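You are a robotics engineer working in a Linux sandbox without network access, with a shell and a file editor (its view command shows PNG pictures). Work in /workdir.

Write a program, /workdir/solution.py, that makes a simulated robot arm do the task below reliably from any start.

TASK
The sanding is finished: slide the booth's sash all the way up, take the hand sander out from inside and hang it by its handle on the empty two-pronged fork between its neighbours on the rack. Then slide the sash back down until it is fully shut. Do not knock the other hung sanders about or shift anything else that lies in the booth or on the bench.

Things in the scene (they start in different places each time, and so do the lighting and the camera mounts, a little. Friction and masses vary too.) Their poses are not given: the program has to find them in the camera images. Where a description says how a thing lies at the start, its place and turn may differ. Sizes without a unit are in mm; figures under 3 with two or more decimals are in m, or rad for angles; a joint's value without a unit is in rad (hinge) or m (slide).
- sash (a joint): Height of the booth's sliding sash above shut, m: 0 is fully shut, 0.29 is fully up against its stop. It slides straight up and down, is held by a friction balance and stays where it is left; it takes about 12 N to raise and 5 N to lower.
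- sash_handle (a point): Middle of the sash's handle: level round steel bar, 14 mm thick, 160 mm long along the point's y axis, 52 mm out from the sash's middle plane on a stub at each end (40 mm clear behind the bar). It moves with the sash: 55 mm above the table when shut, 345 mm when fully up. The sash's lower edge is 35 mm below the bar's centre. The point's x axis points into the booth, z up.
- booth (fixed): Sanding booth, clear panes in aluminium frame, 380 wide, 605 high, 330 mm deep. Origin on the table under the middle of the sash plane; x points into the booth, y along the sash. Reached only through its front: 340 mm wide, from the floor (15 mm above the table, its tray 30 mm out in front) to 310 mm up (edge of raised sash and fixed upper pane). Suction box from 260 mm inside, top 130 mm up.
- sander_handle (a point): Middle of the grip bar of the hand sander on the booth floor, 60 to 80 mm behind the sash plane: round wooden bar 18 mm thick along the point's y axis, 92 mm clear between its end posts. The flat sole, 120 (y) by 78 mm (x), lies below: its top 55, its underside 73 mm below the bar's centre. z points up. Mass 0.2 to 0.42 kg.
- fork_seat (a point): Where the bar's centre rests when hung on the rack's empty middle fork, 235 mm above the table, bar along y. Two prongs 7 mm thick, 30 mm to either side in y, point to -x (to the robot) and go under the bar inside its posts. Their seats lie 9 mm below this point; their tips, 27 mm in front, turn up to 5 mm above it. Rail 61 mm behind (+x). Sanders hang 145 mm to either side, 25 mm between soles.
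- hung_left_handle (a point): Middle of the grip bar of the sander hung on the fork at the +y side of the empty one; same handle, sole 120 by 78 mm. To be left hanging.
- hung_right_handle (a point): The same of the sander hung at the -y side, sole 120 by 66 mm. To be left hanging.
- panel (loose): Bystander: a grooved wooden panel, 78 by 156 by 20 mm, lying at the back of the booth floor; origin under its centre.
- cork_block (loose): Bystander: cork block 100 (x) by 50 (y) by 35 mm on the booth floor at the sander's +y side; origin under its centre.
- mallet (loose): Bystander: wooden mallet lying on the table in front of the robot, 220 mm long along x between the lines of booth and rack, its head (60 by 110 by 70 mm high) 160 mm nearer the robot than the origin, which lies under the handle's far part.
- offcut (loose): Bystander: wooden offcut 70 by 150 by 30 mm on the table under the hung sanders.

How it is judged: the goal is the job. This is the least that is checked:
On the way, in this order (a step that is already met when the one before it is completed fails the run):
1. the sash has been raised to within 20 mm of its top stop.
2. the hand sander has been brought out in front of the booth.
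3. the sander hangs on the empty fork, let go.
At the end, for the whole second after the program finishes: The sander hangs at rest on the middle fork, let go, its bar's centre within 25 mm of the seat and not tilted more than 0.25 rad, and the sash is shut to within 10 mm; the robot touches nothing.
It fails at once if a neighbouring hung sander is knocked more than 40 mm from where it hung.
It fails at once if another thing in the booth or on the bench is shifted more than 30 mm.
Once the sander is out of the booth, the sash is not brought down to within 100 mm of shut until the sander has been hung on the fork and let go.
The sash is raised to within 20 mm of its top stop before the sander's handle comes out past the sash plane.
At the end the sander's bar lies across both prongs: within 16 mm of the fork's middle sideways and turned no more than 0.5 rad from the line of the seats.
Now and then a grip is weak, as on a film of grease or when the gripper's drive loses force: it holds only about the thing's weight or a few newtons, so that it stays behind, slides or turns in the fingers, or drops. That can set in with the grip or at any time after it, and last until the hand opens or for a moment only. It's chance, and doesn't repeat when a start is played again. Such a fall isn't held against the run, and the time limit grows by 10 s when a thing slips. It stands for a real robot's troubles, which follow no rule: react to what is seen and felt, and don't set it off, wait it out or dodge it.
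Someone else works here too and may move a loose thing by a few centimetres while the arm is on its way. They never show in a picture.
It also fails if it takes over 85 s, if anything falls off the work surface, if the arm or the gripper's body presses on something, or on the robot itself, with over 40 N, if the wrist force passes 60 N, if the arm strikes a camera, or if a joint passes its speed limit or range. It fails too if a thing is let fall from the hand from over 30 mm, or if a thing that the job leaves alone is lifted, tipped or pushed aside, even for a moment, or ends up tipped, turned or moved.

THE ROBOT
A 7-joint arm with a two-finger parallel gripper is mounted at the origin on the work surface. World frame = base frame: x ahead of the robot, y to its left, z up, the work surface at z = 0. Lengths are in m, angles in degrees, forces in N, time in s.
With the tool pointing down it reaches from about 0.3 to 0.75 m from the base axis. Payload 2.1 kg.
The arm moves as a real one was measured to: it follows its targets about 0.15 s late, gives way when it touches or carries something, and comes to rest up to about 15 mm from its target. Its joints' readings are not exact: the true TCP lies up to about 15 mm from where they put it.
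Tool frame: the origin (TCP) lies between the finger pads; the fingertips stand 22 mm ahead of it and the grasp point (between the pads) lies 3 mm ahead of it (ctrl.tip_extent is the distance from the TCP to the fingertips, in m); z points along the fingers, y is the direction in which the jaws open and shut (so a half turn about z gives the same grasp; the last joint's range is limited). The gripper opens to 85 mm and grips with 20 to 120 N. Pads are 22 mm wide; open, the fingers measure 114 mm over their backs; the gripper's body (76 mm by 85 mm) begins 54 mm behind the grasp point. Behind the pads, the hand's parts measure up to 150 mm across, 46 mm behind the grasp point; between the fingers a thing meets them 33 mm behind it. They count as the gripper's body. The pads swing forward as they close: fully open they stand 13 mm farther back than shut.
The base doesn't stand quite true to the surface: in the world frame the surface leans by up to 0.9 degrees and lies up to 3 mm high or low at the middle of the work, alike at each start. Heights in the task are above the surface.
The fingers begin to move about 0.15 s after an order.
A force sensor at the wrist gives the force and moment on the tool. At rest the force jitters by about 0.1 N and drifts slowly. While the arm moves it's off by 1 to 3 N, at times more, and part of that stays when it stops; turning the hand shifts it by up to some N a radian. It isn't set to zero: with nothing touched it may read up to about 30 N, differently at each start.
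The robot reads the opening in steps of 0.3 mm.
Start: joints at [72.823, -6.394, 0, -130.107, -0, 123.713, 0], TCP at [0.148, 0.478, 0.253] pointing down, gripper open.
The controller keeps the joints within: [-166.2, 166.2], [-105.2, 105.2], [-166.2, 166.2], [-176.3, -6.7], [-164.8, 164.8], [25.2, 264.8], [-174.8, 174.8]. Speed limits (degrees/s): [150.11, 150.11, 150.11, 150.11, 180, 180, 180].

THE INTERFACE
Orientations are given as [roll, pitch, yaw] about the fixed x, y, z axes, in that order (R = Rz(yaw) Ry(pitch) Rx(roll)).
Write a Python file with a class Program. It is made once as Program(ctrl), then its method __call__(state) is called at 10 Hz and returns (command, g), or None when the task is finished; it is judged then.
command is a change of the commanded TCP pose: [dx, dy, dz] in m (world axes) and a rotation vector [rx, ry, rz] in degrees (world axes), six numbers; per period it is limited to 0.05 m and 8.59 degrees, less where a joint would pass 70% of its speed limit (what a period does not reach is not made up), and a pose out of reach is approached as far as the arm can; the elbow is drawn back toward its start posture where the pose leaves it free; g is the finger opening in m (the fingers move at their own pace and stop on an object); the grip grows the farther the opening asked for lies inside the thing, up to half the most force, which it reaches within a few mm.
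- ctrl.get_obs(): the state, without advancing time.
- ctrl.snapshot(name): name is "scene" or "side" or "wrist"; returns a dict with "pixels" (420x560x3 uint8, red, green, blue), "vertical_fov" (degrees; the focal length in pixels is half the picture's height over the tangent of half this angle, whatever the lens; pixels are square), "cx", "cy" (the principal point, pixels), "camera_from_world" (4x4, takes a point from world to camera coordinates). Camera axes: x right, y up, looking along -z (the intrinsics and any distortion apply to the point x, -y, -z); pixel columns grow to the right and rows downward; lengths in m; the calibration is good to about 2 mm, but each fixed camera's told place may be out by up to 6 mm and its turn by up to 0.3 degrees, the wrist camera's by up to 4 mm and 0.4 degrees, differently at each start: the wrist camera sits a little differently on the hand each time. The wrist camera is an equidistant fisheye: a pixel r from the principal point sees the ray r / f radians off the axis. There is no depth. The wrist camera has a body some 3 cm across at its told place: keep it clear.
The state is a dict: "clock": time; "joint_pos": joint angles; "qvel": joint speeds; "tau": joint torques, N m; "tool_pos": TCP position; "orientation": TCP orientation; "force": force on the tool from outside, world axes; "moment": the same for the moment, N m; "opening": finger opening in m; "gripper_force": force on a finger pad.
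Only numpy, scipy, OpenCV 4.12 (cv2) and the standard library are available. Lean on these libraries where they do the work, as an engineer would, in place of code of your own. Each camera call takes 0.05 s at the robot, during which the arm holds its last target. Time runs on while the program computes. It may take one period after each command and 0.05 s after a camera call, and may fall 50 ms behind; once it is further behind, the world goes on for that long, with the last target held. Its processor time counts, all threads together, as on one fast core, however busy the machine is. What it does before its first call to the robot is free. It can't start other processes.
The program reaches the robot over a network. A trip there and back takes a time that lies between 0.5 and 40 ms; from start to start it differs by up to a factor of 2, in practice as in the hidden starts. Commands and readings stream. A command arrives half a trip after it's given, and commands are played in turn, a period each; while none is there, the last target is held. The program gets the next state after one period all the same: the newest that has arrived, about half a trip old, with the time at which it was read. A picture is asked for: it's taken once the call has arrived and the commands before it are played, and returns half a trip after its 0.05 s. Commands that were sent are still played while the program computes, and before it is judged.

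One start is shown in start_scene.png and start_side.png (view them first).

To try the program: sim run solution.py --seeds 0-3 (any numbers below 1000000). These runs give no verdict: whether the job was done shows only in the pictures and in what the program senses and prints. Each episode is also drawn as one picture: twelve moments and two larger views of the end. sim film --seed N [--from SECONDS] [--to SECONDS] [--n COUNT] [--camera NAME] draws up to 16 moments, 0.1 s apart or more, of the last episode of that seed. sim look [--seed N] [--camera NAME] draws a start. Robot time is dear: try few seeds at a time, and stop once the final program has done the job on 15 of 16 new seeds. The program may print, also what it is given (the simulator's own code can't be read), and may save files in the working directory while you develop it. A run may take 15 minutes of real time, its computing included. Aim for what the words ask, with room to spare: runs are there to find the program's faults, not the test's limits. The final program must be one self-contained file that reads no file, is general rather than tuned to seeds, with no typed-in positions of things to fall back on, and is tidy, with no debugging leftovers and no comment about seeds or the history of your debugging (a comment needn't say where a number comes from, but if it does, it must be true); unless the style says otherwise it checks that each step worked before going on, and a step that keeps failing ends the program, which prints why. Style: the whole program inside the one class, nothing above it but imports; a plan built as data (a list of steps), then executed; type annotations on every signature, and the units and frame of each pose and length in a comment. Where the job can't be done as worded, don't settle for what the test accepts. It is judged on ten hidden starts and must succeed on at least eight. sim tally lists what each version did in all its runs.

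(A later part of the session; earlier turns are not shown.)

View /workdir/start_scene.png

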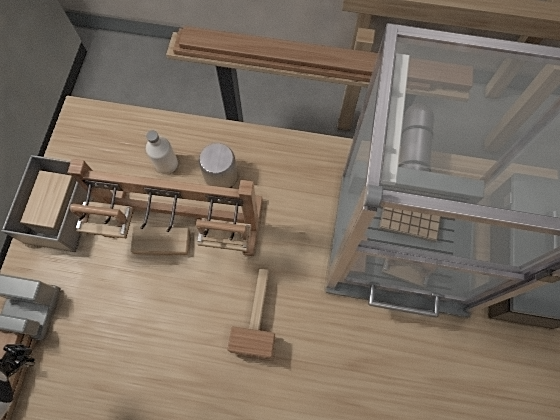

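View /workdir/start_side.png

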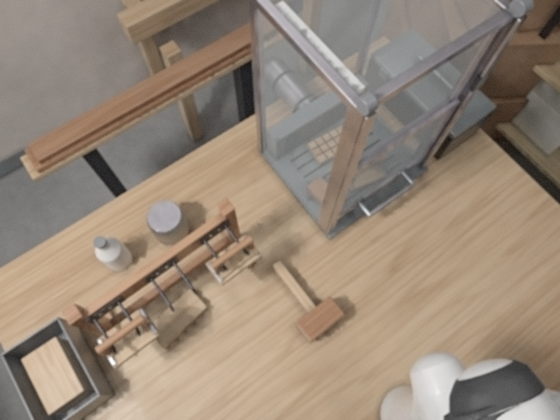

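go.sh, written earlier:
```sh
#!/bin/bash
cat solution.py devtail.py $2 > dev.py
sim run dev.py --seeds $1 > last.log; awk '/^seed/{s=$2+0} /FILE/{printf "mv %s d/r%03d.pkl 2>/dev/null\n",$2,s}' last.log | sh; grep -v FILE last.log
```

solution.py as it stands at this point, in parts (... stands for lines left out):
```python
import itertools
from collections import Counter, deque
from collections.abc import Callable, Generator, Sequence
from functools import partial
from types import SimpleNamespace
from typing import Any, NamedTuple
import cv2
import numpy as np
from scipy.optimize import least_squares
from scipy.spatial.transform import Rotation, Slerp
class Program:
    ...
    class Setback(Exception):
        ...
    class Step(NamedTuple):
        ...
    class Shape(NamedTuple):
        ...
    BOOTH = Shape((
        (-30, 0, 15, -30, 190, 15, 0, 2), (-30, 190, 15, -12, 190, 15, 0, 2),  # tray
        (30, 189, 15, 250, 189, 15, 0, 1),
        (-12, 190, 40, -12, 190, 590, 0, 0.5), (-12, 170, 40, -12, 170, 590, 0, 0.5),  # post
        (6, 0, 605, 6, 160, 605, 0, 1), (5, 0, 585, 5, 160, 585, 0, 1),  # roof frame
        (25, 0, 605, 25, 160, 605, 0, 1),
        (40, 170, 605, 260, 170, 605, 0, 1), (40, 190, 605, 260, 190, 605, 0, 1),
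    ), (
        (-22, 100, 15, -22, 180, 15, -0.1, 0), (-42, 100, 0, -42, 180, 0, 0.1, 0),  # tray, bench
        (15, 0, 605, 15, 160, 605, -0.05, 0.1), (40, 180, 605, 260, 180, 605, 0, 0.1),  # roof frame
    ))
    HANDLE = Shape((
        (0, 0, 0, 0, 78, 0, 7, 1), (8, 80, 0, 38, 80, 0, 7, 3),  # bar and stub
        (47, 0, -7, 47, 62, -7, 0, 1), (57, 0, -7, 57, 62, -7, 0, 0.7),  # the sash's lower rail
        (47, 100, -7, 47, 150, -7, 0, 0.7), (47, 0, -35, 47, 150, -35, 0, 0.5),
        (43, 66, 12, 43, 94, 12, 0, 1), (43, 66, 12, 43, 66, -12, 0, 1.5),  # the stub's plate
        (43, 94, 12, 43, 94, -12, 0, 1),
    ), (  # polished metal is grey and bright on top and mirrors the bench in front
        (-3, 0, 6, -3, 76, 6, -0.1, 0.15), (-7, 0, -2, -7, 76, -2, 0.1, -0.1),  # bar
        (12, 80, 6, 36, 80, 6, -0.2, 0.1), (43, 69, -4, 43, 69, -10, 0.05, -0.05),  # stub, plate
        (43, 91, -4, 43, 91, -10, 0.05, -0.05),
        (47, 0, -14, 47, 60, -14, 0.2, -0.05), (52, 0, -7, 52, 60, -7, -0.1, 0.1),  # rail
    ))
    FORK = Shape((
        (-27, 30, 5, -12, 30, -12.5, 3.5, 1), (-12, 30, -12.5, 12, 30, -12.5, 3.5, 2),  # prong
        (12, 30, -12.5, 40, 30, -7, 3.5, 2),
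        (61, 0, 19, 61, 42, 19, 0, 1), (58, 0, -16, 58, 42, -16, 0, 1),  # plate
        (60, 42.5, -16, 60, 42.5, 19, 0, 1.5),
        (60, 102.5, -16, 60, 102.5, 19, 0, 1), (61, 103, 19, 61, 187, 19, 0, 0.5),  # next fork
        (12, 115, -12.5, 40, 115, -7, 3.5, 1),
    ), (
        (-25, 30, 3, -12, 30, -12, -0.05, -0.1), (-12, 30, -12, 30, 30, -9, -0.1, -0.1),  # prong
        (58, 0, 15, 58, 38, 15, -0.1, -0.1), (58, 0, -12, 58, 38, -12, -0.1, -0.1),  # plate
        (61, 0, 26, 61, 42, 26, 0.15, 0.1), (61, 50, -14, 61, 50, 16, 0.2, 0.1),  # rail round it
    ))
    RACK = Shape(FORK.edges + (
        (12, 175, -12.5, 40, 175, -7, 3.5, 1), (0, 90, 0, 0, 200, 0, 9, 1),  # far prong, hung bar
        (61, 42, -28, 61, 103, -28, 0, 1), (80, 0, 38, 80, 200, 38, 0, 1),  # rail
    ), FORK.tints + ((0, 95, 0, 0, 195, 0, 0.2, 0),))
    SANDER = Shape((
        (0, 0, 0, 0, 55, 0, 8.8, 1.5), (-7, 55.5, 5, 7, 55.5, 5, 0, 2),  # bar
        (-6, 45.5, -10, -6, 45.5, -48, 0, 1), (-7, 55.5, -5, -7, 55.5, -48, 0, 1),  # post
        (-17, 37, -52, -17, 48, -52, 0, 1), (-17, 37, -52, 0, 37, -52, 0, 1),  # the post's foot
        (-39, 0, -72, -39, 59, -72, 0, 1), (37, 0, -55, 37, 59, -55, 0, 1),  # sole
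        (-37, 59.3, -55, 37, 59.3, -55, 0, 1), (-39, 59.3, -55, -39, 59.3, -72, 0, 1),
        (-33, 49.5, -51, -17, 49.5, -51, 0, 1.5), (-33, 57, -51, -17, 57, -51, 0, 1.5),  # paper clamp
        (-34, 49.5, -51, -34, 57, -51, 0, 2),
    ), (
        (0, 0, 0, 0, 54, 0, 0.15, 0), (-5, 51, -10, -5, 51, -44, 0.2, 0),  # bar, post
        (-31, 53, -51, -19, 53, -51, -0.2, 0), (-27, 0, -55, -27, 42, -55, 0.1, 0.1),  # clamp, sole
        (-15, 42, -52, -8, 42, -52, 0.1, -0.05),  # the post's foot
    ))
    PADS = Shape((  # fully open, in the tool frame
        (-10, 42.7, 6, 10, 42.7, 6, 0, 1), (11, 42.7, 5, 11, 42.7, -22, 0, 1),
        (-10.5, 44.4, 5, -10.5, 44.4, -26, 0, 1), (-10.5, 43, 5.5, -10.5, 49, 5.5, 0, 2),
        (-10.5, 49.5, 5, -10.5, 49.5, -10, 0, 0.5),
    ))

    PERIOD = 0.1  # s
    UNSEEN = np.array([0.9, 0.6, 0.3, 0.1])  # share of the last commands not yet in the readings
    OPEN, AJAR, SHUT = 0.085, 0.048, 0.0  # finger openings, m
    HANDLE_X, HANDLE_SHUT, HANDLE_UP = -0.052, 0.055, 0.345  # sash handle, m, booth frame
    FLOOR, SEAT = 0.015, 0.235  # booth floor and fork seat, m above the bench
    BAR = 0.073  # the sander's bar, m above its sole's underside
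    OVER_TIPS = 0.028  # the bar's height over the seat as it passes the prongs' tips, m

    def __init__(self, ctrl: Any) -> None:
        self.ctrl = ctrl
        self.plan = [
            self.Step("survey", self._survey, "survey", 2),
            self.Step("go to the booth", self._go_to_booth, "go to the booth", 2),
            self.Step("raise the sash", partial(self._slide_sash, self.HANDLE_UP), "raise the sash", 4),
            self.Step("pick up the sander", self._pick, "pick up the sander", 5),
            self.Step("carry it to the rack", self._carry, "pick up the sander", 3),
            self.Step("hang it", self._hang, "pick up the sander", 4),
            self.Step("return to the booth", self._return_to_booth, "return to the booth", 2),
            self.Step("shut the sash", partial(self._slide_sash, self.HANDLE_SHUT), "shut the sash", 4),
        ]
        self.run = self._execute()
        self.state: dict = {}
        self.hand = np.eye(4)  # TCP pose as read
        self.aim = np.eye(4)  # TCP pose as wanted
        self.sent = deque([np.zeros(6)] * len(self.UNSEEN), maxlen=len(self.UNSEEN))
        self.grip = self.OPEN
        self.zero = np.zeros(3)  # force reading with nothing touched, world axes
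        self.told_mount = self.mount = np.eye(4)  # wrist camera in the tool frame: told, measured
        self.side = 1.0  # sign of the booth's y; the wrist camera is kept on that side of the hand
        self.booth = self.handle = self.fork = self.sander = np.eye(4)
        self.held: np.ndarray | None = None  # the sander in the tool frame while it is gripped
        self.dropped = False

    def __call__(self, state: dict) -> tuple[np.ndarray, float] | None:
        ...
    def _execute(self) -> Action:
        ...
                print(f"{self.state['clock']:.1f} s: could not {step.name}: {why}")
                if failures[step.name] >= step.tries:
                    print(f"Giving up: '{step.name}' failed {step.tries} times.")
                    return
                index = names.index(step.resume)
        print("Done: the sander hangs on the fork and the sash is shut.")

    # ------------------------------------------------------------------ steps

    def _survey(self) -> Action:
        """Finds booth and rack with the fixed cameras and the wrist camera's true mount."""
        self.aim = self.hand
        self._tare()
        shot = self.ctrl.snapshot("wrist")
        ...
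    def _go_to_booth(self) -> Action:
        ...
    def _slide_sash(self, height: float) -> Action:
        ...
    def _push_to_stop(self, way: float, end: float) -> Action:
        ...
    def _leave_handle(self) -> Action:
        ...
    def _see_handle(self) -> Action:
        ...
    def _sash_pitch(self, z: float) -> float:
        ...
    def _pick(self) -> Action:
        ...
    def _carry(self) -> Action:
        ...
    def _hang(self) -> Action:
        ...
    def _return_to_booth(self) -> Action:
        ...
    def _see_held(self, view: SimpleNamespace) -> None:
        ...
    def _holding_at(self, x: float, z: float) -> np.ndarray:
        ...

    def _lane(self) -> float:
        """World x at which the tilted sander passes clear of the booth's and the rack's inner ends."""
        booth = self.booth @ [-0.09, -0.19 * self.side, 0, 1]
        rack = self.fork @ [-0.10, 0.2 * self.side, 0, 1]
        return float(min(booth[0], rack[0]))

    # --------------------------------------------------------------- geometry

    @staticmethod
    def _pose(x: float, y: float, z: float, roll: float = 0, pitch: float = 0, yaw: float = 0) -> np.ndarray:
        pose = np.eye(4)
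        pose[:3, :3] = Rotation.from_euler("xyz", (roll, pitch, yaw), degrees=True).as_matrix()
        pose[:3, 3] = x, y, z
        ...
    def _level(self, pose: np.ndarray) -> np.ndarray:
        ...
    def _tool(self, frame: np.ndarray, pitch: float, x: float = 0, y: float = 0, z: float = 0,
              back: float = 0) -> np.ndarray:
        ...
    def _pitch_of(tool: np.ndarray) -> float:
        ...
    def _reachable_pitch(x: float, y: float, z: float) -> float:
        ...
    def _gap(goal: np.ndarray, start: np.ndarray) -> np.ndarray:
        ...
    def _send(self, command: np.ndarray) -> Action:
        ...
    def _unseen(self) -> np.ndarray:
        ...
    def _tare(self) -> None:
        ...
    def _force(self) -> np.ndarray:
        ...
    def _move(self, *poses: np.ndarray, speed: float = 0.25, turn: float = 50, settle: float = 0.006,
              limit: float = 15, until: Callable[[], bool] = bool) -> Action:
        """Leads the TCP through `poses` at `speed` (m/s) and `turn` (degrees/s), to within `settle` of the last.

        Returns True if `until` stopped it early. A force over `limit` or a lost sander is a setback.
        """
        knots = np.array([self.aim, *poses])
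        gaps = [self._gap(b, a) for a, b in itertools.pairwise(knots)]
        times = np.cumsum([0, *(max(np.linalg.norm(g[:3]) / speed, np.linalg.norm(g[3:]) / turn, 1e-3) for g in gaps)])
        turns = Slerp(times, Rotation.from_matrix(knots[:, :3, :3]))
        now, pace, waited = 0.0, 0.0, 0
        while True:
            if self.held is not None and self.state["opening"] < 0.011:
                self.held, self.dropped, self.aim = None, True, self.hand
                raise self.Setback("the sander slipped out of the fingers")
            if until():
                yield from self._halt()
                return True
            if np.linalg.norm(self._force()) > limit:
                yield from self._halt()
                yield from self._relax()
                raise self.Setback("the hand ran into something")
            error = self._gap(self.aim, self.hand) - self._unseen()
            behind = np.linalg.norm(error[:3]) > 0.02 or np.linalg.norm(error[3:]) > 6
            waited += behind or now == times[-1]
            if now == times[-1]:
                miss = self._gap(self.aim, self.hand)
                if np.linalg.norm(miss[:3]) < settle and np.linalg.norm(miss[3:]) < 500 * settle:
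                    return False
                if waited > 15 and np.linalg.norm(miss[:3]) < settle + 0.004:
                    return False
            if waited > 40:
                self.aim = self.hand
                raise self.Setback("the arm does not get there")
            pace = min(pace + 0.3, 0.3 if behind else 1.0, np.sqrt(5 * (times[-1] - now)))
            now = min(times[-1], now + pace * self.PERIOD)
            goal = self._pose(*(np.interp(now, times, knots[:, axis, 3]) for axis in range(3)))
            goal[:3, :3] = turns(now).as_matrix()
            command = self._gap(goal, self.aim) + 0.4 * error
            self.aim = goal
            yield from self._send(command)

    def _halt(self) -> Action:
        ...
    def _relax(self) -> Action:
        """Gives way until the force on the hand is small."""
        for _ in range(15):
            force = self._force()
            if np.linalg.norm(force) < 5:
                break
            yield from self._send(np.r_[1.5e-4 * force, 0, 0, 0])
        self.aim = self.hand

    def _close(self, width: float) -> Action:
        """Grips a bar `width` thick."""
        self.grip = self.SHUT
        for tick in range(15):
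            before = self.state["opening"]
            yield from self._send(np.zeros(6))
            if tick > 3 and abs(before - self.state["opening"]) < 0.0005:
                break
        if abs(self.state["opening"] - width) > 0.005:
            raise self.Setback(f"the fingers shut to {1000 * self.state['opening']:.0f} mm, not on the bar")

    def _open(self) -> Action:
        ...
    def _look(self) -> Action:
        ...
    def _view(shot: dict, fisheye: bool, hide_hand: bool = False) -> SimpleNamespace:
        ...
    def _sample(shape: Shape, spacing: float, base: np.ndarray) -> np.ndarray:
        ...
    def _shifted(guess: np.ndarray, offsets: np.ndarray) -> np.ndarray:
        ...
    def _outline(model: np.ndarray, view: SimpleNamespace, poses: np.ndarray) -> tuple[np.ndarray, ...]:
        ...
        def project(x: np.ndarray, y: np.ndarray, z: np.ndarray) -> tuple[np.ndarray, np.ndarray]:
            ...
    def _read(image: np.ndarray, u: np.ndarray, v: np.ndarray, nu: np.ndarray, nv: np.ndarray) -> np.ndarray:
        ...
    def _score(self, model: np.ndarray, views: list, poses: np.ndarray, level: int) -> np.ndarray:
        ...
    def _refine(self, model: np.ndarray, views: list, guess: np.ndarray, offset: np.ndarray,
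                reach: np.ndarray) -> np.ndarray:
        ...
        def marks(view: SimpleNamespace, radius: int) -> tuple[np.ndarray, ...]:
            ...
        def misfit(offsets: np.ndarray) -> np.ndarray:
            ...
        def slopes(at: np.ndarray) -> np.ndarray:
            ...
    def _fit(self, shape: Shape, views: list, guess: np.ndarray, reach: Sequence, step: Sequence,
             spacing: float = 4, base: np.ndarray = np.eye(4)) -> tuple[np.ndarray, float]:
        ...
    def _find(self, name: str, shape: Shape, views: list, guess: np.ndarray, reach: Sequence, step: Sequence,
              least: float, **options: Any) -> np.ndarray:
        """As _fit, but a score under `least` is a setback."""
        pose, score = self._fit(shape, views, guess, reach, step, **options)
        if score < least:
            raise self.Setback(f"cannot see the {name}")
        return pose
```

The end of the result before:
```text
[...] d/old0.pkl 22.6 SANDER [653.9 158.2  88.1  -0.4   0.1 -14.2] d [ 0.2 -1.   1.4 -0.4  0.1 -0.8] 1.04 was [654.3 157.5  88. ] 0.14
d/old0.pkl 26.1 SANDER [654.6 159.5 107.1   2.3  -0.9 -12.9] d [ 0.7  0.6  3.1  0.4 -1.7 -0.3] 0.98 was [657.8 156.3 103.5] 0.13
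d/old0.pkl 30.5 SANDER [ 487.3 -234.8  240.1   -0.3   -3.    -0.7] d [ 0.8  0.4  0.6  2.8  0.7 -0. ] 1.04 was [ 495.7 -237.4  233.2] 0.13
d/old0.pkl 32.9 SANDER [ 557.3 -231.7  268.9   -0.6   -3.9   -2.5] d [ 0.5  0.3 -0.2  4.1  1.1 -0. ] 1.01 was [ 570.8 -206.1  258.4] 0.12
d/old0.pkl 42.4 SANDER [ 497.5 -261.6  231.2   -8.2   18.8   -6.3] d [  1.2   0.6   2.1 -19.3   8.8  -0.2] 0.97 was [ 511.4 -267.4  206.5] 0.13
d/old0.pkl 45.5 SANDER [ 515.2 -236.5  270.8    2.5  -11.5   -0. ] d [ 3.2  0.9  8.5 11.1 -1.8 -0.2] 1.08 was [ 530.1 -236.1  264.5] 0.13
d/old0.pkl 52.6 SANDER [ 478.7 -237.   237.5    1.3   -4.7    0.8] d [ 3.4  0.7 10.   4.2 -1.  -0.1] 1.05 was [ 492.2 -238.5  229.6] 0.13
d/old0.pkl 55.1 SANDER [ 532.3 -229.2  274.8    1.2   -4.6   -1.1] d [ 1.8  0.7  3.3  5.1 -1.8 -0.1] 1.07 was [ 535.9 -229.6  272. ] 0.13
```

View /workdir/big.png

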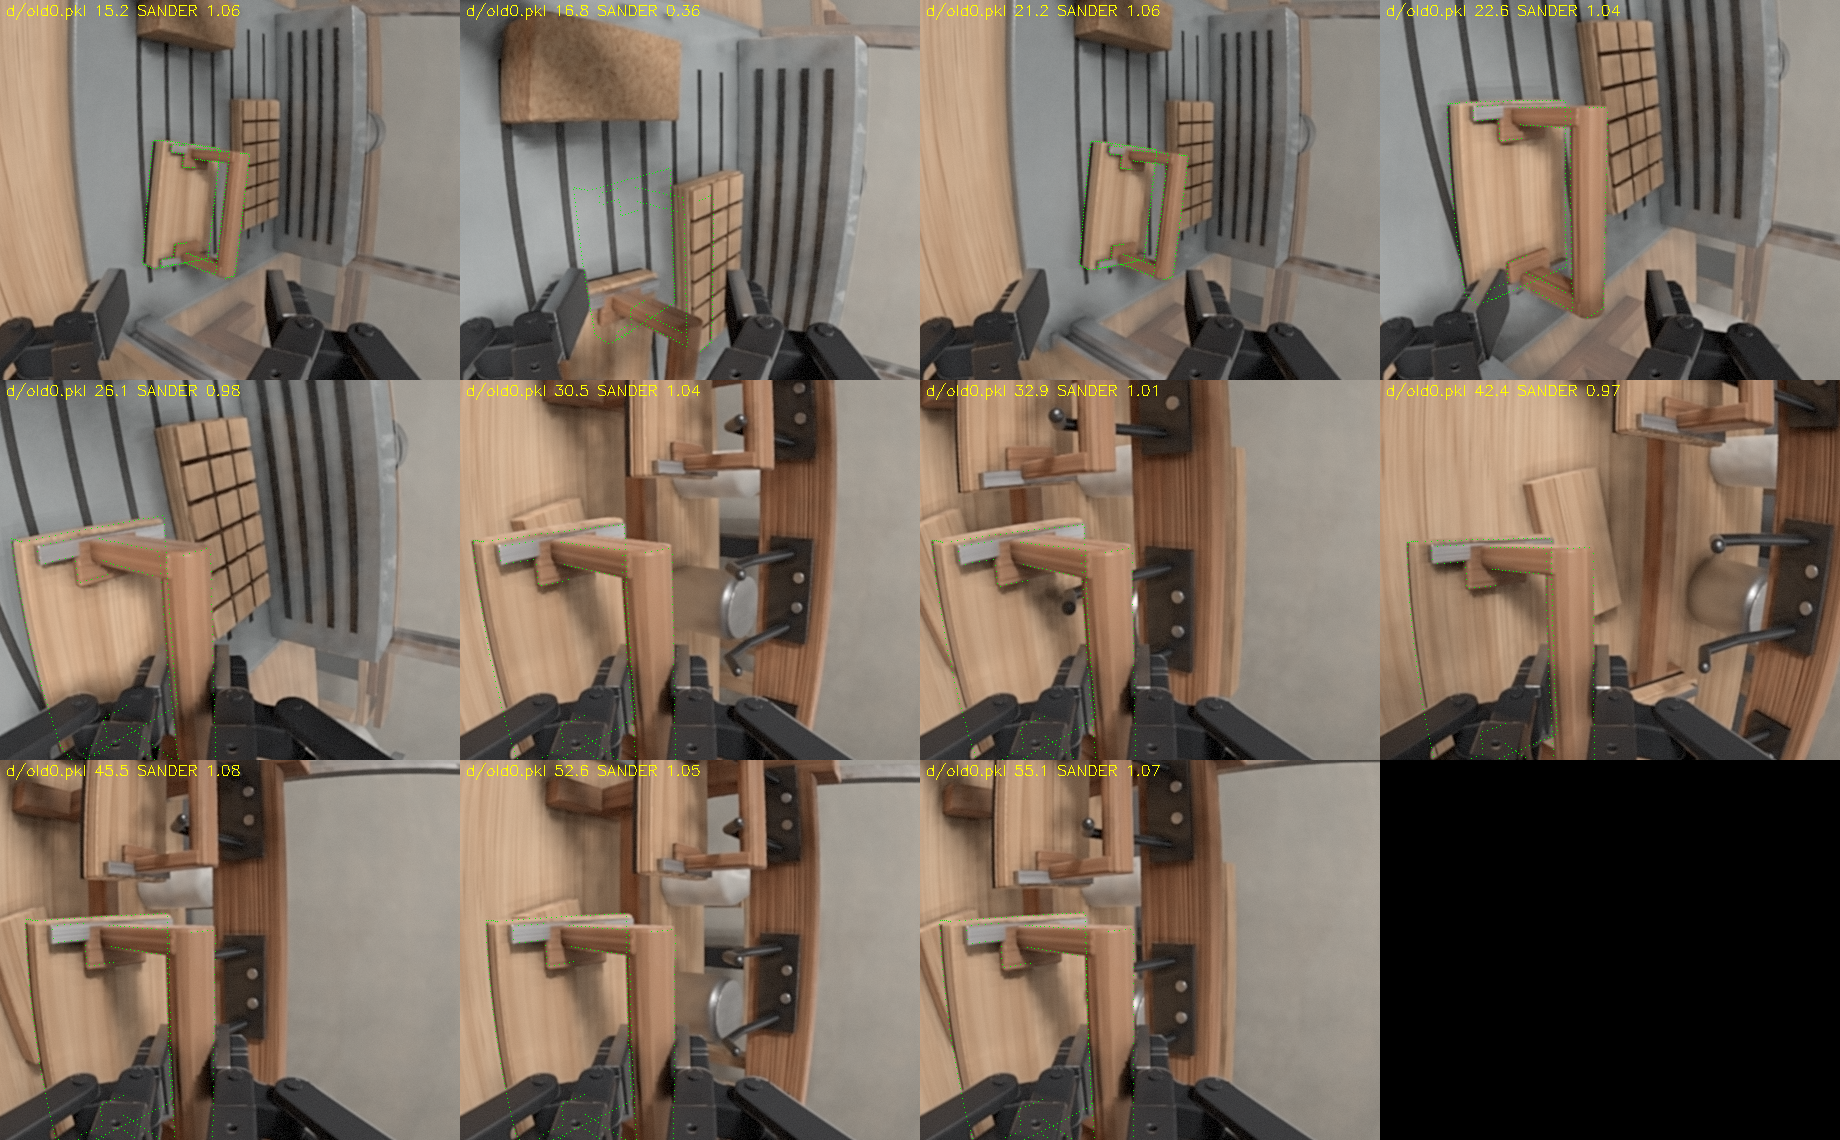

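```bash
cd /workdir; python3 - <<'E'
s=open('solution.py').read()
a=s.index("    # ------------------------------------------------------------------ steps");b=s.index("    # --------------------------------------------------------------- geometry")
s=s[:a]+'''    # ---------------------------------------------------------- steps: the sash

    def _survey(self) -> Action:
        """Finds booth and rack with the fixed cameras, and the wrist camera's true mount from the fingers."""
        self.aim = self.hand
        self._tare()
        yield from self._send(np.zeros(6))
        shot = self.ctrl.snapshot("wrist")
        self.told_mount = np.linalg.inv(shot["camera_from_world"] @ self.hand)
        pads = self._find("fingers", self.PADS, [self._view(shot, fisheye=True)], self.hand,
                          (6, 6, 6, 0.05, 0.05, 0.05), (1.5, 1.5, 2, 9, 9, 9), least=0.35, spacing=2)
        self.mount = np.linalg.inv(pads) @ self.hand @ self.told_mount

        views = [self._view(self.ctrl.snapshot(name), fisheye=False) for name in ("scene", "side")]
        ahead = self._pose(0.55, 0, 0)  # middle of the searched part of the bench
        self.booth = self._level(self._find("booth", self.BOOTH, views, ahead, (160, 420, 3, 0.5, 0.5, 16),
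                                            (8, 12, 9, 9, 9, 4), least=0.3, spacing=20))
        self.fork = self._level(self._find("rack", self.RACK, views, ahead @ self._pose(0, 0, self.SEAT),
                                           (160, 420, 3, 0.5, 0.5, 20), (8, 8, 9, 9, 9, 4), spacing=10))
        self.side = float(np.sign(self.booth[1, 3]))
        self.sander = self.booth @ self._pose(0.08, 0, self.FLOOR + self.BAR)

    def _go_to_booth(self) -> Action:
        """Goes to the booth and finds the handle, at whatever height the sash has been left."""
        path = [self._tool(self.booth, 52, -0.125, -0.03, 0.215)]
        if self.aim[1, 3] > 0.4:  # tipping the hand forward ahead of the base leaves the elbow clear of the sash
            front = min(self.booth[0, 3] - 0.12, self.fork[0, 3] - 0.09, 0.42)
            path.insert(0, self._tool(self._pose(front, 0.1, 0.33, 0, 0, 10), 65))
        yield from self._move(*path, speed=0.3, turn=65)
        self.handle = self.booth @ self._pose(self.HANDLE_X, 0, 0.105)
        yield from self._see_handle(28, 72)
        yield from self._move(self._facing_handle())
        yield from self._see_handle(12, 15)

    def _slide_sash(self, height: float) -> Action:
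        """Takes the handle, slides it to its stop at `height` (booth frame) and lets go."""
        self.grip = self.AJAR
        pitch = self._sash_pitch(self.handle[2, 3])
        try:
            self._tare()
            yield from self._move(self._tool(self.handle, pitch, back=0.035), self._tool(self.handle, pitch),
                                  speed=0.1, settle=0.003)
            yield from self._close(0.014)
            yield from self._push_to_stop(1 if height == self.HANDLE_UP else -1, self.booth[2, 3] + height)
        except self.Setback:
            yield from self._leave_handle()
            raise
        stop = self.handle[2, 3]
        yield from self._leave_handle()
        if abs(self.handle[2, 3] - stop) > 0.012:
            raise self.Setback("the handle is not where the hand stopped")

    def _push_to_stop(self, way: int, end: float) -> Action:
        """Moves the gripped handle up (way 1) or down (-1) until its stop, near world z `end`, is felt."""
        stop_force = 21 if way > 0 else 13
        given = np.zeros(2)  # how far the hand has given way sideways, world x and y
        heights = deque([np.inf] * 3, maxlen=3)  # the TCP's last world z
        speed = 0.0  # m/s
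        pitch = self._sash_pitch(self.hand[2, 3])
        for _ in range(90):
            if self.state["opening"] < self.EMPTY:
                raise self.Setback("the handle slipped out of the fingers")
            force = self._force()
            heights.append(self.hand[2, 3])
            self.handle[2, 3] = self.hand[2, 3]
            left = way * (end - self.hand[2, 3])
            if left < 0.03 and -way * force[2] > stop_force and abs(heights[-1] - heights[0]) < 0.002:
                return
            if left < -0.035 or np.linalg.norm(force) > 38:
                raise self.Setback("the sash's stop was not felt where it should be")
            speed = min(speed + 0.03, float(np.clip(3 * (left - way * self._unseen()[2]), 0.04, 0.14)))
            give = np.clip(given + 1.5e-4 * (force[:2] - np.clip(force[:2], -5, 5)), -0.012, 0.012) - given
            given += give
            turn = self._sash_pitch(self.hand[2, 3]) - pitch
            pitch += turn
            yield from self._send(np.r_[give, way * speed * self.PERIOD, turn * self.handle[:3, 1]])
        raise self.Setback("the sash did not arrive")

    def _leave_handle(self) -> Action:
        """Lets go of the handle, backs off and sees where it is."""
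        yield from self._relax()
        yield from self._open()
        yield from self._move(self.aim @ self._pose(0, 0, -0.04), self._facing_handle(), speed=0.15)
        yield from self._see_handle(18, 45)

    def _return_to_booth(self) -> Action:
        goal = self._facing_handle()
        pitch = self._pitch_of(goal)
        path = self._across(self.aim[:3, 3], goal[:3, 3], (self._lane() - 0.04, 0, 0.41), pitch)
        yield from self._move(*(self._tool(frame, pitch) for frame in path), goal)
        yield from self._see_handle(21, 21)

    def _see_handle(self, sideways: float, upward: float) -> Action:
        """Looks for the handle within so many mm of where it is thought to be."""
        view = yield from self._look()
        self.handle = self._level(self._find("sash handle", self.HANDLE, [view], self.handle,
                                             (sideways, sideways, upward, 0.7, 0.7, 2), (3.5, 3.5, 3.5, 9, 9, 9)))

    def _facing_handle(self) -> np.ndarray:
        """TCP pose from which the wrist camera sees the whole handle."""
        return self._tool(self.handle, self._sash_pitch(self.handle[2, 3]) + 3, 0, -0.025, 0.012, back=0.085)

    def _sash_pitch(self, z: float) -> float:
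        """Pitch for the handle at world z: steeper low down, to keep the wrist off the bench."""
        return float(np.interp(z, (self.HANDLE_SHUT, self.HANDLE_UP), (45, 32)))

    # -------------------------------------------------------- steps: the sander

    def _pick(self) -> Action:
        """Finds the sander, wherever it stands, grips its bar in the middle and lifts it a little."""
        if self.held is not None:
            return
        self.grip = self.WIDE
        yield from self._locate_sander()
        for _ in range(3):  # until it is found where it was last seen, for it may be moved meanwhile
            frame, pitch = self._grasp_frame()
            yield from self._move(self._tool(frame, pitch, 0, -0.02, back=0.06), speed=0.18)
            view = yield from self._look()
            before = self.sander
            self.sander = self._find("sander", self.SANDER, [view], before, (48, 48, 12, 6, 6, 18), (6, 6, 6, 9, 9, 6))
            if np.linalg.norm((self.sander - before)[:3, 3]) < 0.015:
                break
        frame, pitch = self._grasp_frame()
        grasp = self._tool(frame, pitch)
        self._tare()
        try:
            yield from self._move(self._tool(frame, pitch, back=0.04), grasp, speed=0.08, settle=0.0025, limit=10)
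            yield from self._close(0.018)
            self.held = np.linalg.inv(grasp) @ frame
            yield from self._move(self._pose(0, 0, 0.022) @ self.aim, speed=0.06, settle=0.005)
            self._see_held((yield from self._look()))
            if not self._well_held(0.007, 0.009):
                raise self.Setback("the sander sits badly in the fingers")
        except self.Setback:
            if self.held is not None:
                yield from self._lower(grasp)
            yield from self._let_go()
            raise

    def _locate_sander(self) -> Action:
        """Looks for the sander round the place where it was last known, on the fork, in the booth or on the bench."""
        last = self._level(self.sander)
        if self._at_fork(last):
            return
        if self._in_booth(last):
            front = self.handle @ self._pose(-self.HANDLE_X, 0, self.booth[2, 3] - self.handle[2, 3])
            pitch = 40 if self.side > 0 else 33
            below_handle = [self._tool(front, pitch, -0.125, -0.03, 0.28)] if self.aim[2, 3] > 0.3 else []
            looks = [([*below_handle, self._tool(front, pitch, -0.08, y, 0.19)], front @ self._pose(0.06, 0, 0))
                     for y in (-0.04, 0.01, -0.1)]
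        else:
            looks = []
            for y in 0, 0.11, -0.11:
                spot = self._pose(last[0, 3], last[1, 3] + y, 0)
                pitch = max(52, self._reachable_pitch(spot[0, 3] - 0.08, spot[1, 3], 0.26))
                looks.append(([self._tool(spot, pitch, 0, -0.035, self.BAR, back=0.21)], spot))
        for path, spot in looks:
            yield from self._move(*path)
            view = yield from self._look()
            found, score = self._fit(self.SANDER, [view], spot @ self._pose(0, 0, self.FLOOR + self.BAR),
                                     (112, 112, 15, 5, 5, 90), (8, 8, 15, 9, 9, 9))
            if score > 0.6:
                self.sander = found
                return
        raise self.Setback("cannot see the sander standing on its sole")

    def _grasp_frame(self) -> tuple[np.ndarray, float]:
        """The frame to grip the sander in, and the pitch. The jaws make up any turn that is left."""
        local = np.linalg.inv(self.booth) @ self._level(self.sander)
        x, y, z = local[:3, 3]
        pitch = max(42, self._reachable_pitch(*self.sander[:3, 3]) + 4)
        if abs(y) < 0.3:  # the wrist must pass under the handle; its hub points up when the booth is at -y
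            pitches = np.arange(25.0, 80.0)
            room = ((self.HANDLE_UP - z) * np.cos(np.radians(pitches))
                    - (x - self.HANDLE_X) * np.sin(np.radians(pitches)))
            pitch = min(pitch, pitches[room > (0.118 if self.side > 0 else 0.155)].max(initial=pitches[0]))
        turn = np.degrees(np.arctan2(local[1, 0], local[0, 0]))

        def cost(yaw: float) -> float:
            camera = (self._tool(self._pose(x, y, z, 0, 0, yaw), pitch) @ self.mount)[:3, 3]
            near_post = self._in_booth(self.sander) and camera[0] > -0.045
            return abs(yaw - turn) + 2000 * near_post * max(0, abs(camera[1]) - 0.14)

        most = 20 if self._in_booth(self.sander) else 30
        yaw = min(np.arange(-most, most + 0.1, 0.5), key=cost)
        return self.booth @ self._pose(x, y, z, 0, 0, yaw), float(pitch)

    def _carry(self) -> Action:
        """Brings the held sander out from wherever it is to the front of the fork."""
        now = self.aim @ self.held
        in_booth, at_rack = np.linalg.inv(self.booth) @ now, np.linalg.inv(self.fork) @ now
        if self._in_booth(now):
            y = in_booth[1, 3]
            path = [self.booth @ self._pose(-0.02, y, 0.12), self.booth @ self._pose(-0.095, y, 0.17)]
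        elif self._at_fork(now):
            path = [self.fork @ self._pose(x, at_rack[1, 3], self.OVER_TIPS) for x in (at_rack[0, 3], -0.09)]
        else:  # out from under the rack, then up and over the mallet
            under_rack = abs(at_rack[1, 3]) < 0.3
            clear = now.copy()
            clear[:3, 3] -= self.fork[:3, 0] * under_rack * max(0, at_rack[0, 3] + 0.11)
            path = [clear, self._pose(0, 0, max(0, 0.17 - now[2, 3])) @ clear]
        pitch = self._pitch_of(np.linalg.inv(self.held))
        goal = self.fork @ self._pose(-0.115, 0, np.interp(pitch, (30, 42, 70), (-0.015, 0, 0.04)))
        start = path[-1][:3, 3]
        if start[1] * self.side > 0:
            path += self._across(start, goal[:3, 3], (self._lane(), 0, 0.23), pitch)
        yield from self._move(*(frame @ np.linalg.inv(self.held) for frame in [*path, goal]), speed=0.18, turn=35)

    def _hang(self) -> Action:
        """Passes the bar over the prongs' tips, sets it down on their seats and lets go."""
        view = yield from self._look()
        self.fork = self._level(self._find("fork", self.FORK, [view], self.fork,
                                           (28, 28, 24, 0.7, 0.7, 2), (4, 4, 4, 9, 9, 9)))
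        yield from self._check_hold(view)
        yield from self._move(self._holding_at(-0.065, self.OVER_TIPS), speed=0.1, settle=0.003)
        yield from self._check_hold((yield from self._look()))
        self._tare()
        try:
            yield from self._move(self._holding_at(-0.06, self.OVER_TIPS), self._holding_at(0, self.OVER_TIPS),
                                  speed=0.06, settle=0.003, limit=8)
            if not (yield from self._lower(self._holding_at(0, -0.014))):
                raise self.Setback("the prongs were not felt")
            if (np.linalg.inv(self.fork) @ self.hand @ self.held)[2, 3] > 0.012:
                raise self.Setback("it rests on something above the seats")
        except self.Setback:
            if self.held is not None:
                raise
            print("The sander slipped out over the fork.")
        yield from self._let_go()
        yield from self._check_hung()

    def _check_hold(self, view: SimpleNamespace) -> Action:
        """Measures the hold; if it will not do for hanging, sets the sander on the bench to be gripped anew."""
        self._see_held(view)
        if self._well_held(0.014, 0.014):
            return
        pitch = np.clip(self._pitch_of(np.linalg.inv(self.held)), 35, 70)
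        yield from self._move(*(self._tool(self.fork, pitch, -0.135, 0, z - self.SEAT) for z in (0.22, 0.115)),
                              speed=0.15)
        yield from self._lower(self._tool(self.fork, pitch, -0.135, 0, 0.05 - self.SEAT))
        yield from self._let_go()
        raise self.Setback("the sander had shifted in the fingers, so it was set down")

    def _check_hung(self) -> Action:
        """Sees whether the sander hangs squarely on the seats."""
        yield from self._move(self._tool(self.fork, max(38, self._pitch_of(self.aim)), 0, -0.025, back=0.085),
                              speed=0.15)
        view = yield from self._look()
        self.sander, score = self._fit(self.SANDER, [view], self.fork, (32, 32, 16, 8, 18, 18), (4, 4, 4, 9, 9, 6))
        if score < 0.6:
            self.sander = self.fork @ self._pose(-0.05, 0, self.BAR - self.SEAT)
            raise self.Setback("the sander is not on the fork")
        off = np.abs(self._gap(np.linalg.inv(self.fork) @ self.sander, np.eye(4)))
        if (off > (0.018, 0.014, 0.014, 11, 11, 20)).any():
            raise self.Setback("the sander hangs askew")

    def _see_held(self, view: SimpleNamespace) -> None:
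        """Measures how the sander sits in the fingers, from the half of it that the wrist camera sees."""
        turned = self._tool(np.eye(4), self._pitch_of(np.linalg.inv(self.held))).T
        turned[3, :3] = 0
        found = self._find("sander in the hand", self.SANDER._replace(halves=(self.side,)), [view], view.tool,
                           (36, 1.5, 24, 42, 18, 0.7), (4, 9, 4, 6, 6, 9), base=turned)
        self.held = np.linalg.inv(view.tool) @ found

    def _well_held(self, along: float, deep: float) -> bool:
        """Whether the bar's middle is within these distances of the grasp point, and the sander not turned too far."""
        pitch = self._pitch_of(np.linalg.inv(self.held))
        return (abs(self.held[0, 3]) < along and abs(self.held[2, 3] - 0.003) < deep
                and abs(self.held[2, 1]) < 0.2 and 20 < pitch < 76)

    def _holding_at(self, x: float, z: float) -> np.ndarray:
        """TCP pose that puts the held sander upright at x, z in the fork's frame.

        The fingers go between the prongs and the posts outside them, so an off-centre grip is shared out.
        """
        to_tool = np.linalg.inv(self.held)
        return self.fork @ self._pose(x, -to_tool[1, 3] / 2, z) @ to_tool

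    def _lower(self, goal: np.ndarray) -> Action:
        """Lowers the TCP toward `goal` until the sander is borne; returns whether it is."""
        self._tare()
        return (yield from self._move(goal, speed=0.03, settle=0.003, until=lambda: self._force()[2] > 3.5))

    def _let_go(self) -> Action:
        """Opens the hand and draws it back along the fingers."""
        if self.held is not None:
            self.sander, self.held = self.hand @ self.held, None
        yield from self._open()
        yield from self._move(self.aim @ self._pose(0, 0, -0.045), speed=0.1, settle=0.012)

    def _in_booth(self, pose: np.ndarray) -> bool:
        x, y, _ = (np.linalg.inv(self.booth) @ pose)[:3, 3]
        return x > -0.04 and abs(y) < 0.19

    def _at_fork(self, pose: np.ndarray) -> bool:
        x, y, z = (np.linalg.inv(self.fork) @ pose)[:3, 3]
        return x > -0.075 and abs(y) < 0.08 and z > -0.05

    def _lane(self) -> float:
        """World x at which the tilted sander passes clear of the booth's and the rack's inner ends."""
        booth = self.booth @ [-0.09, -0.19 * self.side, 0, 1]
        rack = self.fork @ [-0.10, 0.2 * self.side, 0, 1]
        return float(min(booth[0], rack[0]))

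    def _across(self, start: np.ndarray, end: np.ndarray, middle: Sequence, pitch: float) -> list[np.ndarray]:
        """Frames on the way between two world points past the robot's base.

        Each is tipped just so far that the arm can fold up enough, given a hand at `pitch` to the frame.
        """
        points = [*np.linspace(start, middle, 4)[1:], *np.linspace(middle, end, 4)[1:-1]]
        return [self._pose(*point, 0, max(0, self._reachable_pitch(*point) - pitch), 0) for point in points]

'''+s[b:]
s=s.replace("    OPEN, AJAR, SHUT = 0.085, 0.048, 0.0  # finger openings, m\n","    OPEN, WIDE, AJAR, SHUT = 0.085, 0.06, 0.048, 0.0  # finger openings, m\n    EMPTY = 0.006  # an opening under this means that there is no bar between the fingers, m\n")
s=s.replace("        self.dropped = False\n","")
s=s.replace('''self.state["opening"] < 0.011:
                self.held, self.dropped, self.aim = None, True, self.hand
''','''self.state["opening"] < self.EMPTY:
                self.sander, self.held = self.hand @ self.held, None
                if not self._at_fork(self.sander):
                    self.sander[2, 3] = self.BAR
                yield from self._halt()
''').replace("until: Callable[[], bool] = bool)","until: Callable[[], bool] | None = None)").replace("if until():","if until and until():")
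s=s.replace("np.r_[1.5e-4 * force, 0, 0, 0]","np.r_[force * (1.5e-4, 1.5e-4, 4e-4), 0, 0, 0]").replace("if np.linalg.norm(force) < 5:","if np.linalg.norm(force) < 6:")
s=s.replace('''if abs(self.state["opening"] - width) > 0.005:''','''if not self.EMPTY < self.state["opening"] < width + 0.006:''')
s=s.replace("least: float, **options","least: float = 0.45, **options")
open('solution.py','w').write(s)
E
./go.sh 0-3
```

```text
seed 0: ran (43.44 s, 1.89 s of it while the program computed)
  peaks (forces smoothed over 0.04 s; joint_speed as a share of its limit): {'wrist_N': 27.34, 'joint_speed': 0.68}
  printed:
    0.0 == survey [  73.   -6.    0. -130.   -0.  124.    0.]
    0.1   PADS [147.  480.1 251.7 180.    0.3  72.8] d [ 2.2 -1.3 -0.7 -0.  -0.  -0. ] 0.68
    0.1   BOOTH [577.2 223.2  -2.2   0.2   0.1  -4.3] d [ 27.2 223.2  -2.2   0.2   0.1  -4.3] 0.57
    0.1   RACK [ 597.4 -238.4  234.4   -0.    -0.1   -0.6] d [  47.4 -238.4   -0.6   -0.    -0.1   -0.6] 0.76
    0.1 == go to the booth [  73.   -6.    0. -130.    0.  124.   -0.]
    4.8   HANDLE [532.2 226.5 123.2  -0.1   0.   -3. ] d [ 6.9 -0.2 20.4 -0.1  0.   1.3] 1.01
    5.8   HANDLE [530.6 226.9 121.1  -0.    0.   -2.8] d [-1.6  0.4 -2.  -0.   0.   0.2] 0.99
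    5.8 == raise the sash [ -49.  -34.   77. -161.  -23.  191.  154.]
    13.4   HANDLE [533.6 224.1 348.6  -0.1  -0.5  -2.7] d [ 3.1 -2.7 -2.1 -0.1 -0.5  0.1] 1.06
    13.4 == pick up the sander [  -7.  -44.   34. -156.  -18.  167.  139.]
    14.9   SANDER [652.2 160.4  88.8  -1.9  -0.2 -15.5] d [  9.5 -57.9   3.   -1.9  -0.2 -12.8] 1.06
    16.4   SANDER [650.2 160.2  91.7  -0.6  -4.4 -14. ] d [-1.9 -0.9  2.9  1.3 -4.3  1.4] 1.04
    19.3   SANDER [657.1 161.  108.6   1.3  -0.6 -12.3] d [ 0.6  0.3  8.6  0.3 -1.5 -0. ] 1.01
    19.3 == carry it to the rack [-102.  -54.  117. -131.  -14.  200.  163.]
    23.2 == hang it [ -79.    6.   29. -149.  -72.  217.  119.]
    23.8   FORK [ 599.9 -236.2  229.7   -0.4    0.2    0.8] d [ 2.6  2.3 -4.7 -0.4  0.2  1.4] 0.87
    23.8   SANDER [ 485.4 -227.3  226.7   -1.8   -1.    -1.9] d [ 0.2 -0.   5.5  0.3  2.6 -0.1] 1.06
    25.9   SANDER [ 539.3 -238.3  253.2    3.3    0.2    5.1] d [ 0.6  0.1  9.1 -0.2 -2.5  0. ] 1.04
    30.9   SANDER [ 593.1 -238.2  234.5   -1.1   -3.6   -1.3] d [-6.9 -1.9  4.8 -1.1 -3.6 -2.1] 0.96
    30.9 == return to the booth [ -60.    9.   13. -128.  -97.  214.  152.]
    35.0   HANDLE [534.3 222.9 348.9  -0.   -0.4  -2.8] d [ 0.8 -1.2  0.3 -0.  -0.4 -0.1] 1.1
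    35.0 == shut the sash [  16.  -35.   10. -152.  -54.  158.  163.]
    42.1   HANDLE [529.5 227.5  54.7   0.   -0.3  -2.9] d [-5.1  4.4 -3.5  0.  -0.3 -0.1] 0.86
    Done: the sander hangs on the fork and the sash is shut.
seed 1: ran (47.34 s, 1.98 s of it while the program computed)
  peaks (forces smoothed over 0.04 s; joint_speed as a share of its limit): {'wrist_N': 26.91, 'joint_speed': 0.71}
  printed:
    0.0 == survey [  73.   -6.    0. -130.    0.  124.   -0.]
    0.1   PADS [ 150.7  478.3  251.  -180.     0.3   72.8] d [ 1.6  2.7 -0.1  0.   0.   0. ] 0.73
    0.1   BOOTH [ 568.8 -138.3   -2.4    0.2    0.     4.4] d [  18.8 -138.3   -2.4    0.2    0.     4.4] 0.57
    0.1   RACK [486.9 313.  236.6  -0.   -0.   -2.7] d [-63.1 313.    1.6  -0.   -0.   -2.7] 0.96
    0.1 == go to the booth [  73.   -6.    0. -130.    0.  124.   -0.]
    4.4   HANDLE [ 520.9 -145.6   57.6   -0.2   -0.4    5.6] d [  3.7  -3.7 -45.   -0.2  -0.4   1.3] 0.87
    6.3   HANDLE [ 521.1 -141.7   57.7   -0.1   -0.1    5.3] d [ 0.6  3.8  0.  -0.1 -0.1 -0.3] 0.93
    6.3 == raise the sash [  77.  -18. -109. -165.  -23.  206. -110.]
    14.3   HANDLE [ 523.8 -148.5  346.7   -0.4   -0.5    5.8] d [ 2.  -7.  -3.8 -0.4 -0.5  0.4] 0.79
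    14.3 == pick up the sander [   5.  -51.  -24. -164.   15.  168. -129.]
    16.2   SANDER [ 650.8 -153.6   92.9    0.6   -0.8   13. ] d [ 13.9 -17.9   7.3   0.6  -0.8   7.2] 1.08
    17.8   SANDER [ 655.6 -153.5   86.8   -1.3    0.8   11. ] d [ 4.6 -1.1 -6.2 -1.9  1.5 -2. ] 0.8
    20.9   SANDER [ 653.6 -156.8  110.5    1.    -3.3   12.2] d [ 0.1  0.2 -3.3 -3.   2.2 -0. ] 0.87
    20.9 == carry it to the rack [  99.  -68. -115. -132.    3.  211. -164.]
    26.9 == hang it [ -24.  -67.   95. -157.   46.  169.  -49.]
    27.5   FORK [486.8 320.1 238.8  -0.2   0.3  -3. ] d [-0.4  7.1  2.2 -0.2  0.3 -0.3] 0.99
    27.5   SANDER [371.2 317.  222.1   0.3   3.1  -2.6] d [-0.3  0.2 -3.8  2.   2.8 -0.1] 0.9
    29.3   SANDER [420.2 325.3 264.5  -1.   -3.6  -4.7] d [-0.2  0.2 -5.7 -4.   0.8 -0.2] 0.83
    34.5   SANDER [490.9 321.4 240.5   0.2  -0.5  -1.1] d [ 4.   1.6  1.6  0.2 -0.5  1.9] 0.99
    34.5 == return to the booth [ -23.  -39.   70. -150.  -17.  166.  -17.]
    38.7   HANDLE [ 525.9 -148.8  343.9   -0.1   -0.5    5.9] d [ 2.1 -0.5 -2.8 -0.1 -0.5  0.1] 0.81
    38.7 == shut the sash [  17.  -55.  -43. -162.  -27.  166. -100.]
    46.0   HANDLE [ 524.8 -143.9   56.    -0.1   -0.5    5.6] d [-0.6  5.   1.7 -0.1 -0.5 -0.3] 0.9
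    Done: the sander hangs on the fork and the sash is shut.
seed 2: stopped at 14.68 s: the arm or the gripper's body pressed on something with over 40 N (14.68 s, 1.04 s of it while the program computed)
  peaks (forces smoothed over 0.04 s; joint_speed as a share of its limit): {'wrist_N': 26.52, 'joint_speed': 0.74}
  printed:
    0.0 == survey [  73.   -6.    0. -130.   -0.  124.    0.]
    0.1   PADS [ 148.1  480.5  249.7 -180.     0.3   72.8] d [ 2.9 -0.4  1.2  0.   0.   0. ] 0.67
    0.1   BOOTH [469.7 223.   -2.7   0.2   0.1  -3.7] d [-80.3 223.   -2.7   0.2   0.1  -3.7] 0.58
    0.1   RACK [ 479.1 -259.   234.5    0.     0.    -2.5] d [ -70.9 -259.    -0.5    0.     0.    -2.5] 0.67
    0.1 == go to the booth [  73.   -6.    0. -130.    0.  124.    0.]
    5.0   HANDLE [415.6 221.5 105.9   0.1  -0.6  -2.6] d [-1.9 -5.   3.6  0.1 -0.6  1. ] 0.98
    6.0   HANDLE [414.6 221.6 103.6   0.1  -0.1  -2.7] d [-1.1  0.1 -2.3  0.1 -0.1 -0. ] 0.85
    6.0 == raise the sash [ -14.  -40.   55. -176.  -29.  184.  166.]
    13.5   HANDLE [417.1 217.5 351.2   0.2  -0.8  -2.6] d [ 2.7 -3.9 -1.1  0.2 -0.8  0. ] 0.81
    13.5 == pick up the sander [  18.  -65.   24. -168.  -22.  149.  146.]
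seed 3: ran (74.93 s, 4.08 s of it while the program computed)
  peaks (forces smoothed over 0.04 s; joint_speed as a share of its limit): {'wrist_N': 26.22, 'joint_speed': 0.74}
  printed:
    0.0 == survey [  73.   -6.    0. -130.    0.  124.    0.]
    0.1   PADS [147.4 477.4 252.2 180.    0.3  72.8] d [-0.2 -0.1 -1.2  0.   0.   0. ] 0.7
    0.1   BOOTH [ 534.9 -153.    -0.7   -0.2    0.2    0.9] d [ -15.1 -153.    -0.7   -0.2    0.2    0.9] 0.58
    0.1   RACK [501.8 319.2 235.8  -0.    0.    0.9] d [-48.2 319.2   0.8  -0.    0.    0.9] 0.75
    0.1 == go to the booth [  73.   -6.    0. -130.    0.  124.    0.]
    4.3   HANDLE [ 487.  -157.1   64.9   -0.2   -0.8    2. ] d [  4.1  -3.3 -39.4  -0.2  -0.8   1.1] 1.01
    5.8   HANDLE [ 485.7 -151.1   63.9   -0.3   -0.3    1.6] d [-1.1  6.  -1.  -0.3 -0.3 -0.3] 1.02
    5.8 == raise the sash [  12.   11.  -51. -163.  -55.  220.  -72.]
    13.4   HANDLE [ 482.9 -158.8  341.9   -0.3   -0.3    1.7] d [-3.  -7.6 -3.8 -0.3 -0.3  0. ] 0.98
    13.4 == pick up the sander [ -46.  -30.   -1. -146. -115.  221.   -1.]
    14.9   SANDER [ 608.5 -168.6   88.4   -0.3   -1.2    4. ] d [ 13.2 -13.5   1.1  -0.3  -1.2   2.3] 1.03
    17.0   SANDER [ 615.4 -171.2   77.3    1.6   -5.2    6.4] d [  6.5  -3.  -11.3   2.   -3.9   2.4] 0.85
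    20.0   SANDER [ 602.4 -172.1  105.9    0.     5.5    6.8] d [  0.9   0.2 -12.8   5.4   0.3   0. ] 0.83
    22.4 s: could not pick up the sander: the sander sits badly in the fingers
    22.4 == pick up the sander [ -61.   38.   28. -141.  -36.  224. -104.]
    23.9   SANDER [ 597.1 -166.    90.3   -0.4   -0.2    4.1] d [  1.9 -10.5   3.   -0.4  -0.2   2.4] 1.04
    25.6   SANDER [ 601.1 -168.9   83.2    0.9   -3.1    7.6] d [ 3.7 -3.1 -7.1  1.4 -2.9  3.5] 0.84
    28.5   SANDER [ 593.9 -169.8  108.5   -0.6    0.8    7.6] d [ 0.6  0.1 -6.   0.8 -0.3  0. ] 0.93
    31.0 s: could not pick up the sander: the sander sits badly in the fingers
    31.0 == pick up the sander [ -66.   38.   31. -143.  -38.  223. -106.]
    32.5   SANDER [ 587.3 -164.9   91.5    0.2    0.1    4.8] d [-7.9 -9.2  4.2  0.2  0.1  3.1] 1.05
    34.4   SANDER [ 590.1 -167.1   83.4   -0.9   -3.6    3.8] d [ 2.6 -2.5 -8.1 -1.1 -3.7 -0.9] 0.9
    37.3   SANDER [ 583.  -171.   109.2    0.1   -2.3    6.2] d [-1.8  0.4 -6.5 -2.5  2.2 -0.1] 0.96
    39.6 s: could not pick up the sander: the sander sits badly in the fingers
    39.6 == pick up the sander [ -59.   34.   26. -145.  -33.  225. -102.]
    41.1   SANDER [ 579.5 -161.8   90.4   -0.3    0.1    3.7] d [-15.5  -5.8   3.1  -0.3   0.1   2. ] 1.09
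    42.6   SANDER [ 586.  -163.8   81.4   -0.9   -2.6    3.3] d [ 6.4 -2.4 -9.  -0.6 -2.7 -0.4] 0.88
    45.6   SANDER [ 574.2 -167.2  110.5    0.3   -3.5    5.8] d [ -1.4  -0.2 -12.5  -3.7   2.4  -0. ] 0.93
    47.8 s: could not pick up the sander: the sander sits badly in the fingers
    47.8 == pick up the sander [ -56.   33.   25. -146.  -31.  225. -101.]
    49.3   SANDER [ 570.9 -157.9   90.9   -0.2   -0.9    4. ] d [-24.1  -1.6   3.6  -0.2  -0.9   2.4] 1.08
    51.0   SANDER [ 570.1 -160.2   90.8   -0.7   -1.3    3.8] d [-0.9 -2.3 -0.1 -0.5 -0.4 -0.3] 0.9
    53.9   SANDER [ 573.7 -162.5  107.8    0.2    0.3    5.9] d [-0.7 -1.5  7.5  0.2  2.1  0.2] 0.9
    53.9 == carry it to the rack [ -53.   33.   24. -145.  -30.  224. -102.]
    58.8 == hang it [ -43.  -79.   75. -139. -108.  215.   86.]
    58.8   FORK [487.4 315.2 241.9  -0.1   0.3  -0. ] d [-14.4  -3.8   6.1  -0.1   0.3  -0.9] 0.77
    58.8   SANDER [402.1 314.2 221.5   2.8  35.6   7.8] d [ 0.3  0.7 21.2 36.5  8.8 -0.2] 0.95
    63.7 s: could not hang it: the sander had shifted in the fingers, so it was set down
    63.7 == pick up the sander [ -36.  -32.   98. -153.  -96.  160.   73.]
    65.3   SANDER [359.6 317.3  77.4   2.1   2.4   1.5] d [ -8.9   0.8 -10.6   2.1   2.4   1.5] 0.98
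    68.2   SANDER [349.  317.4  83.2   0.6  -6.5  -0.4] d [-10.8   0.6   5.4  -1.4  -8.9  -1.6] 0.86
    71.1   SANDER [363.7 315.5  94.8   4.2  16.2   4.8] d [-2.5  0.6 21.2 17.   5.2 -0.2] 1.01
    73.6 s: could not pick up the sander: the sander sits badly in the fingers
    Giving up: 'pick up the sander' failed 5 times.
seed 0 drawn, picture: /workdir/pics/film_32_0.png
seed 1 drawn, picture: /workdir/pics/film_32_1.png
seed 2 drawn, picture: /workdir/pics/film_32_2.png
seed 3 drawn, picture: /workdir/pics/film_32_3.png
4 run
```

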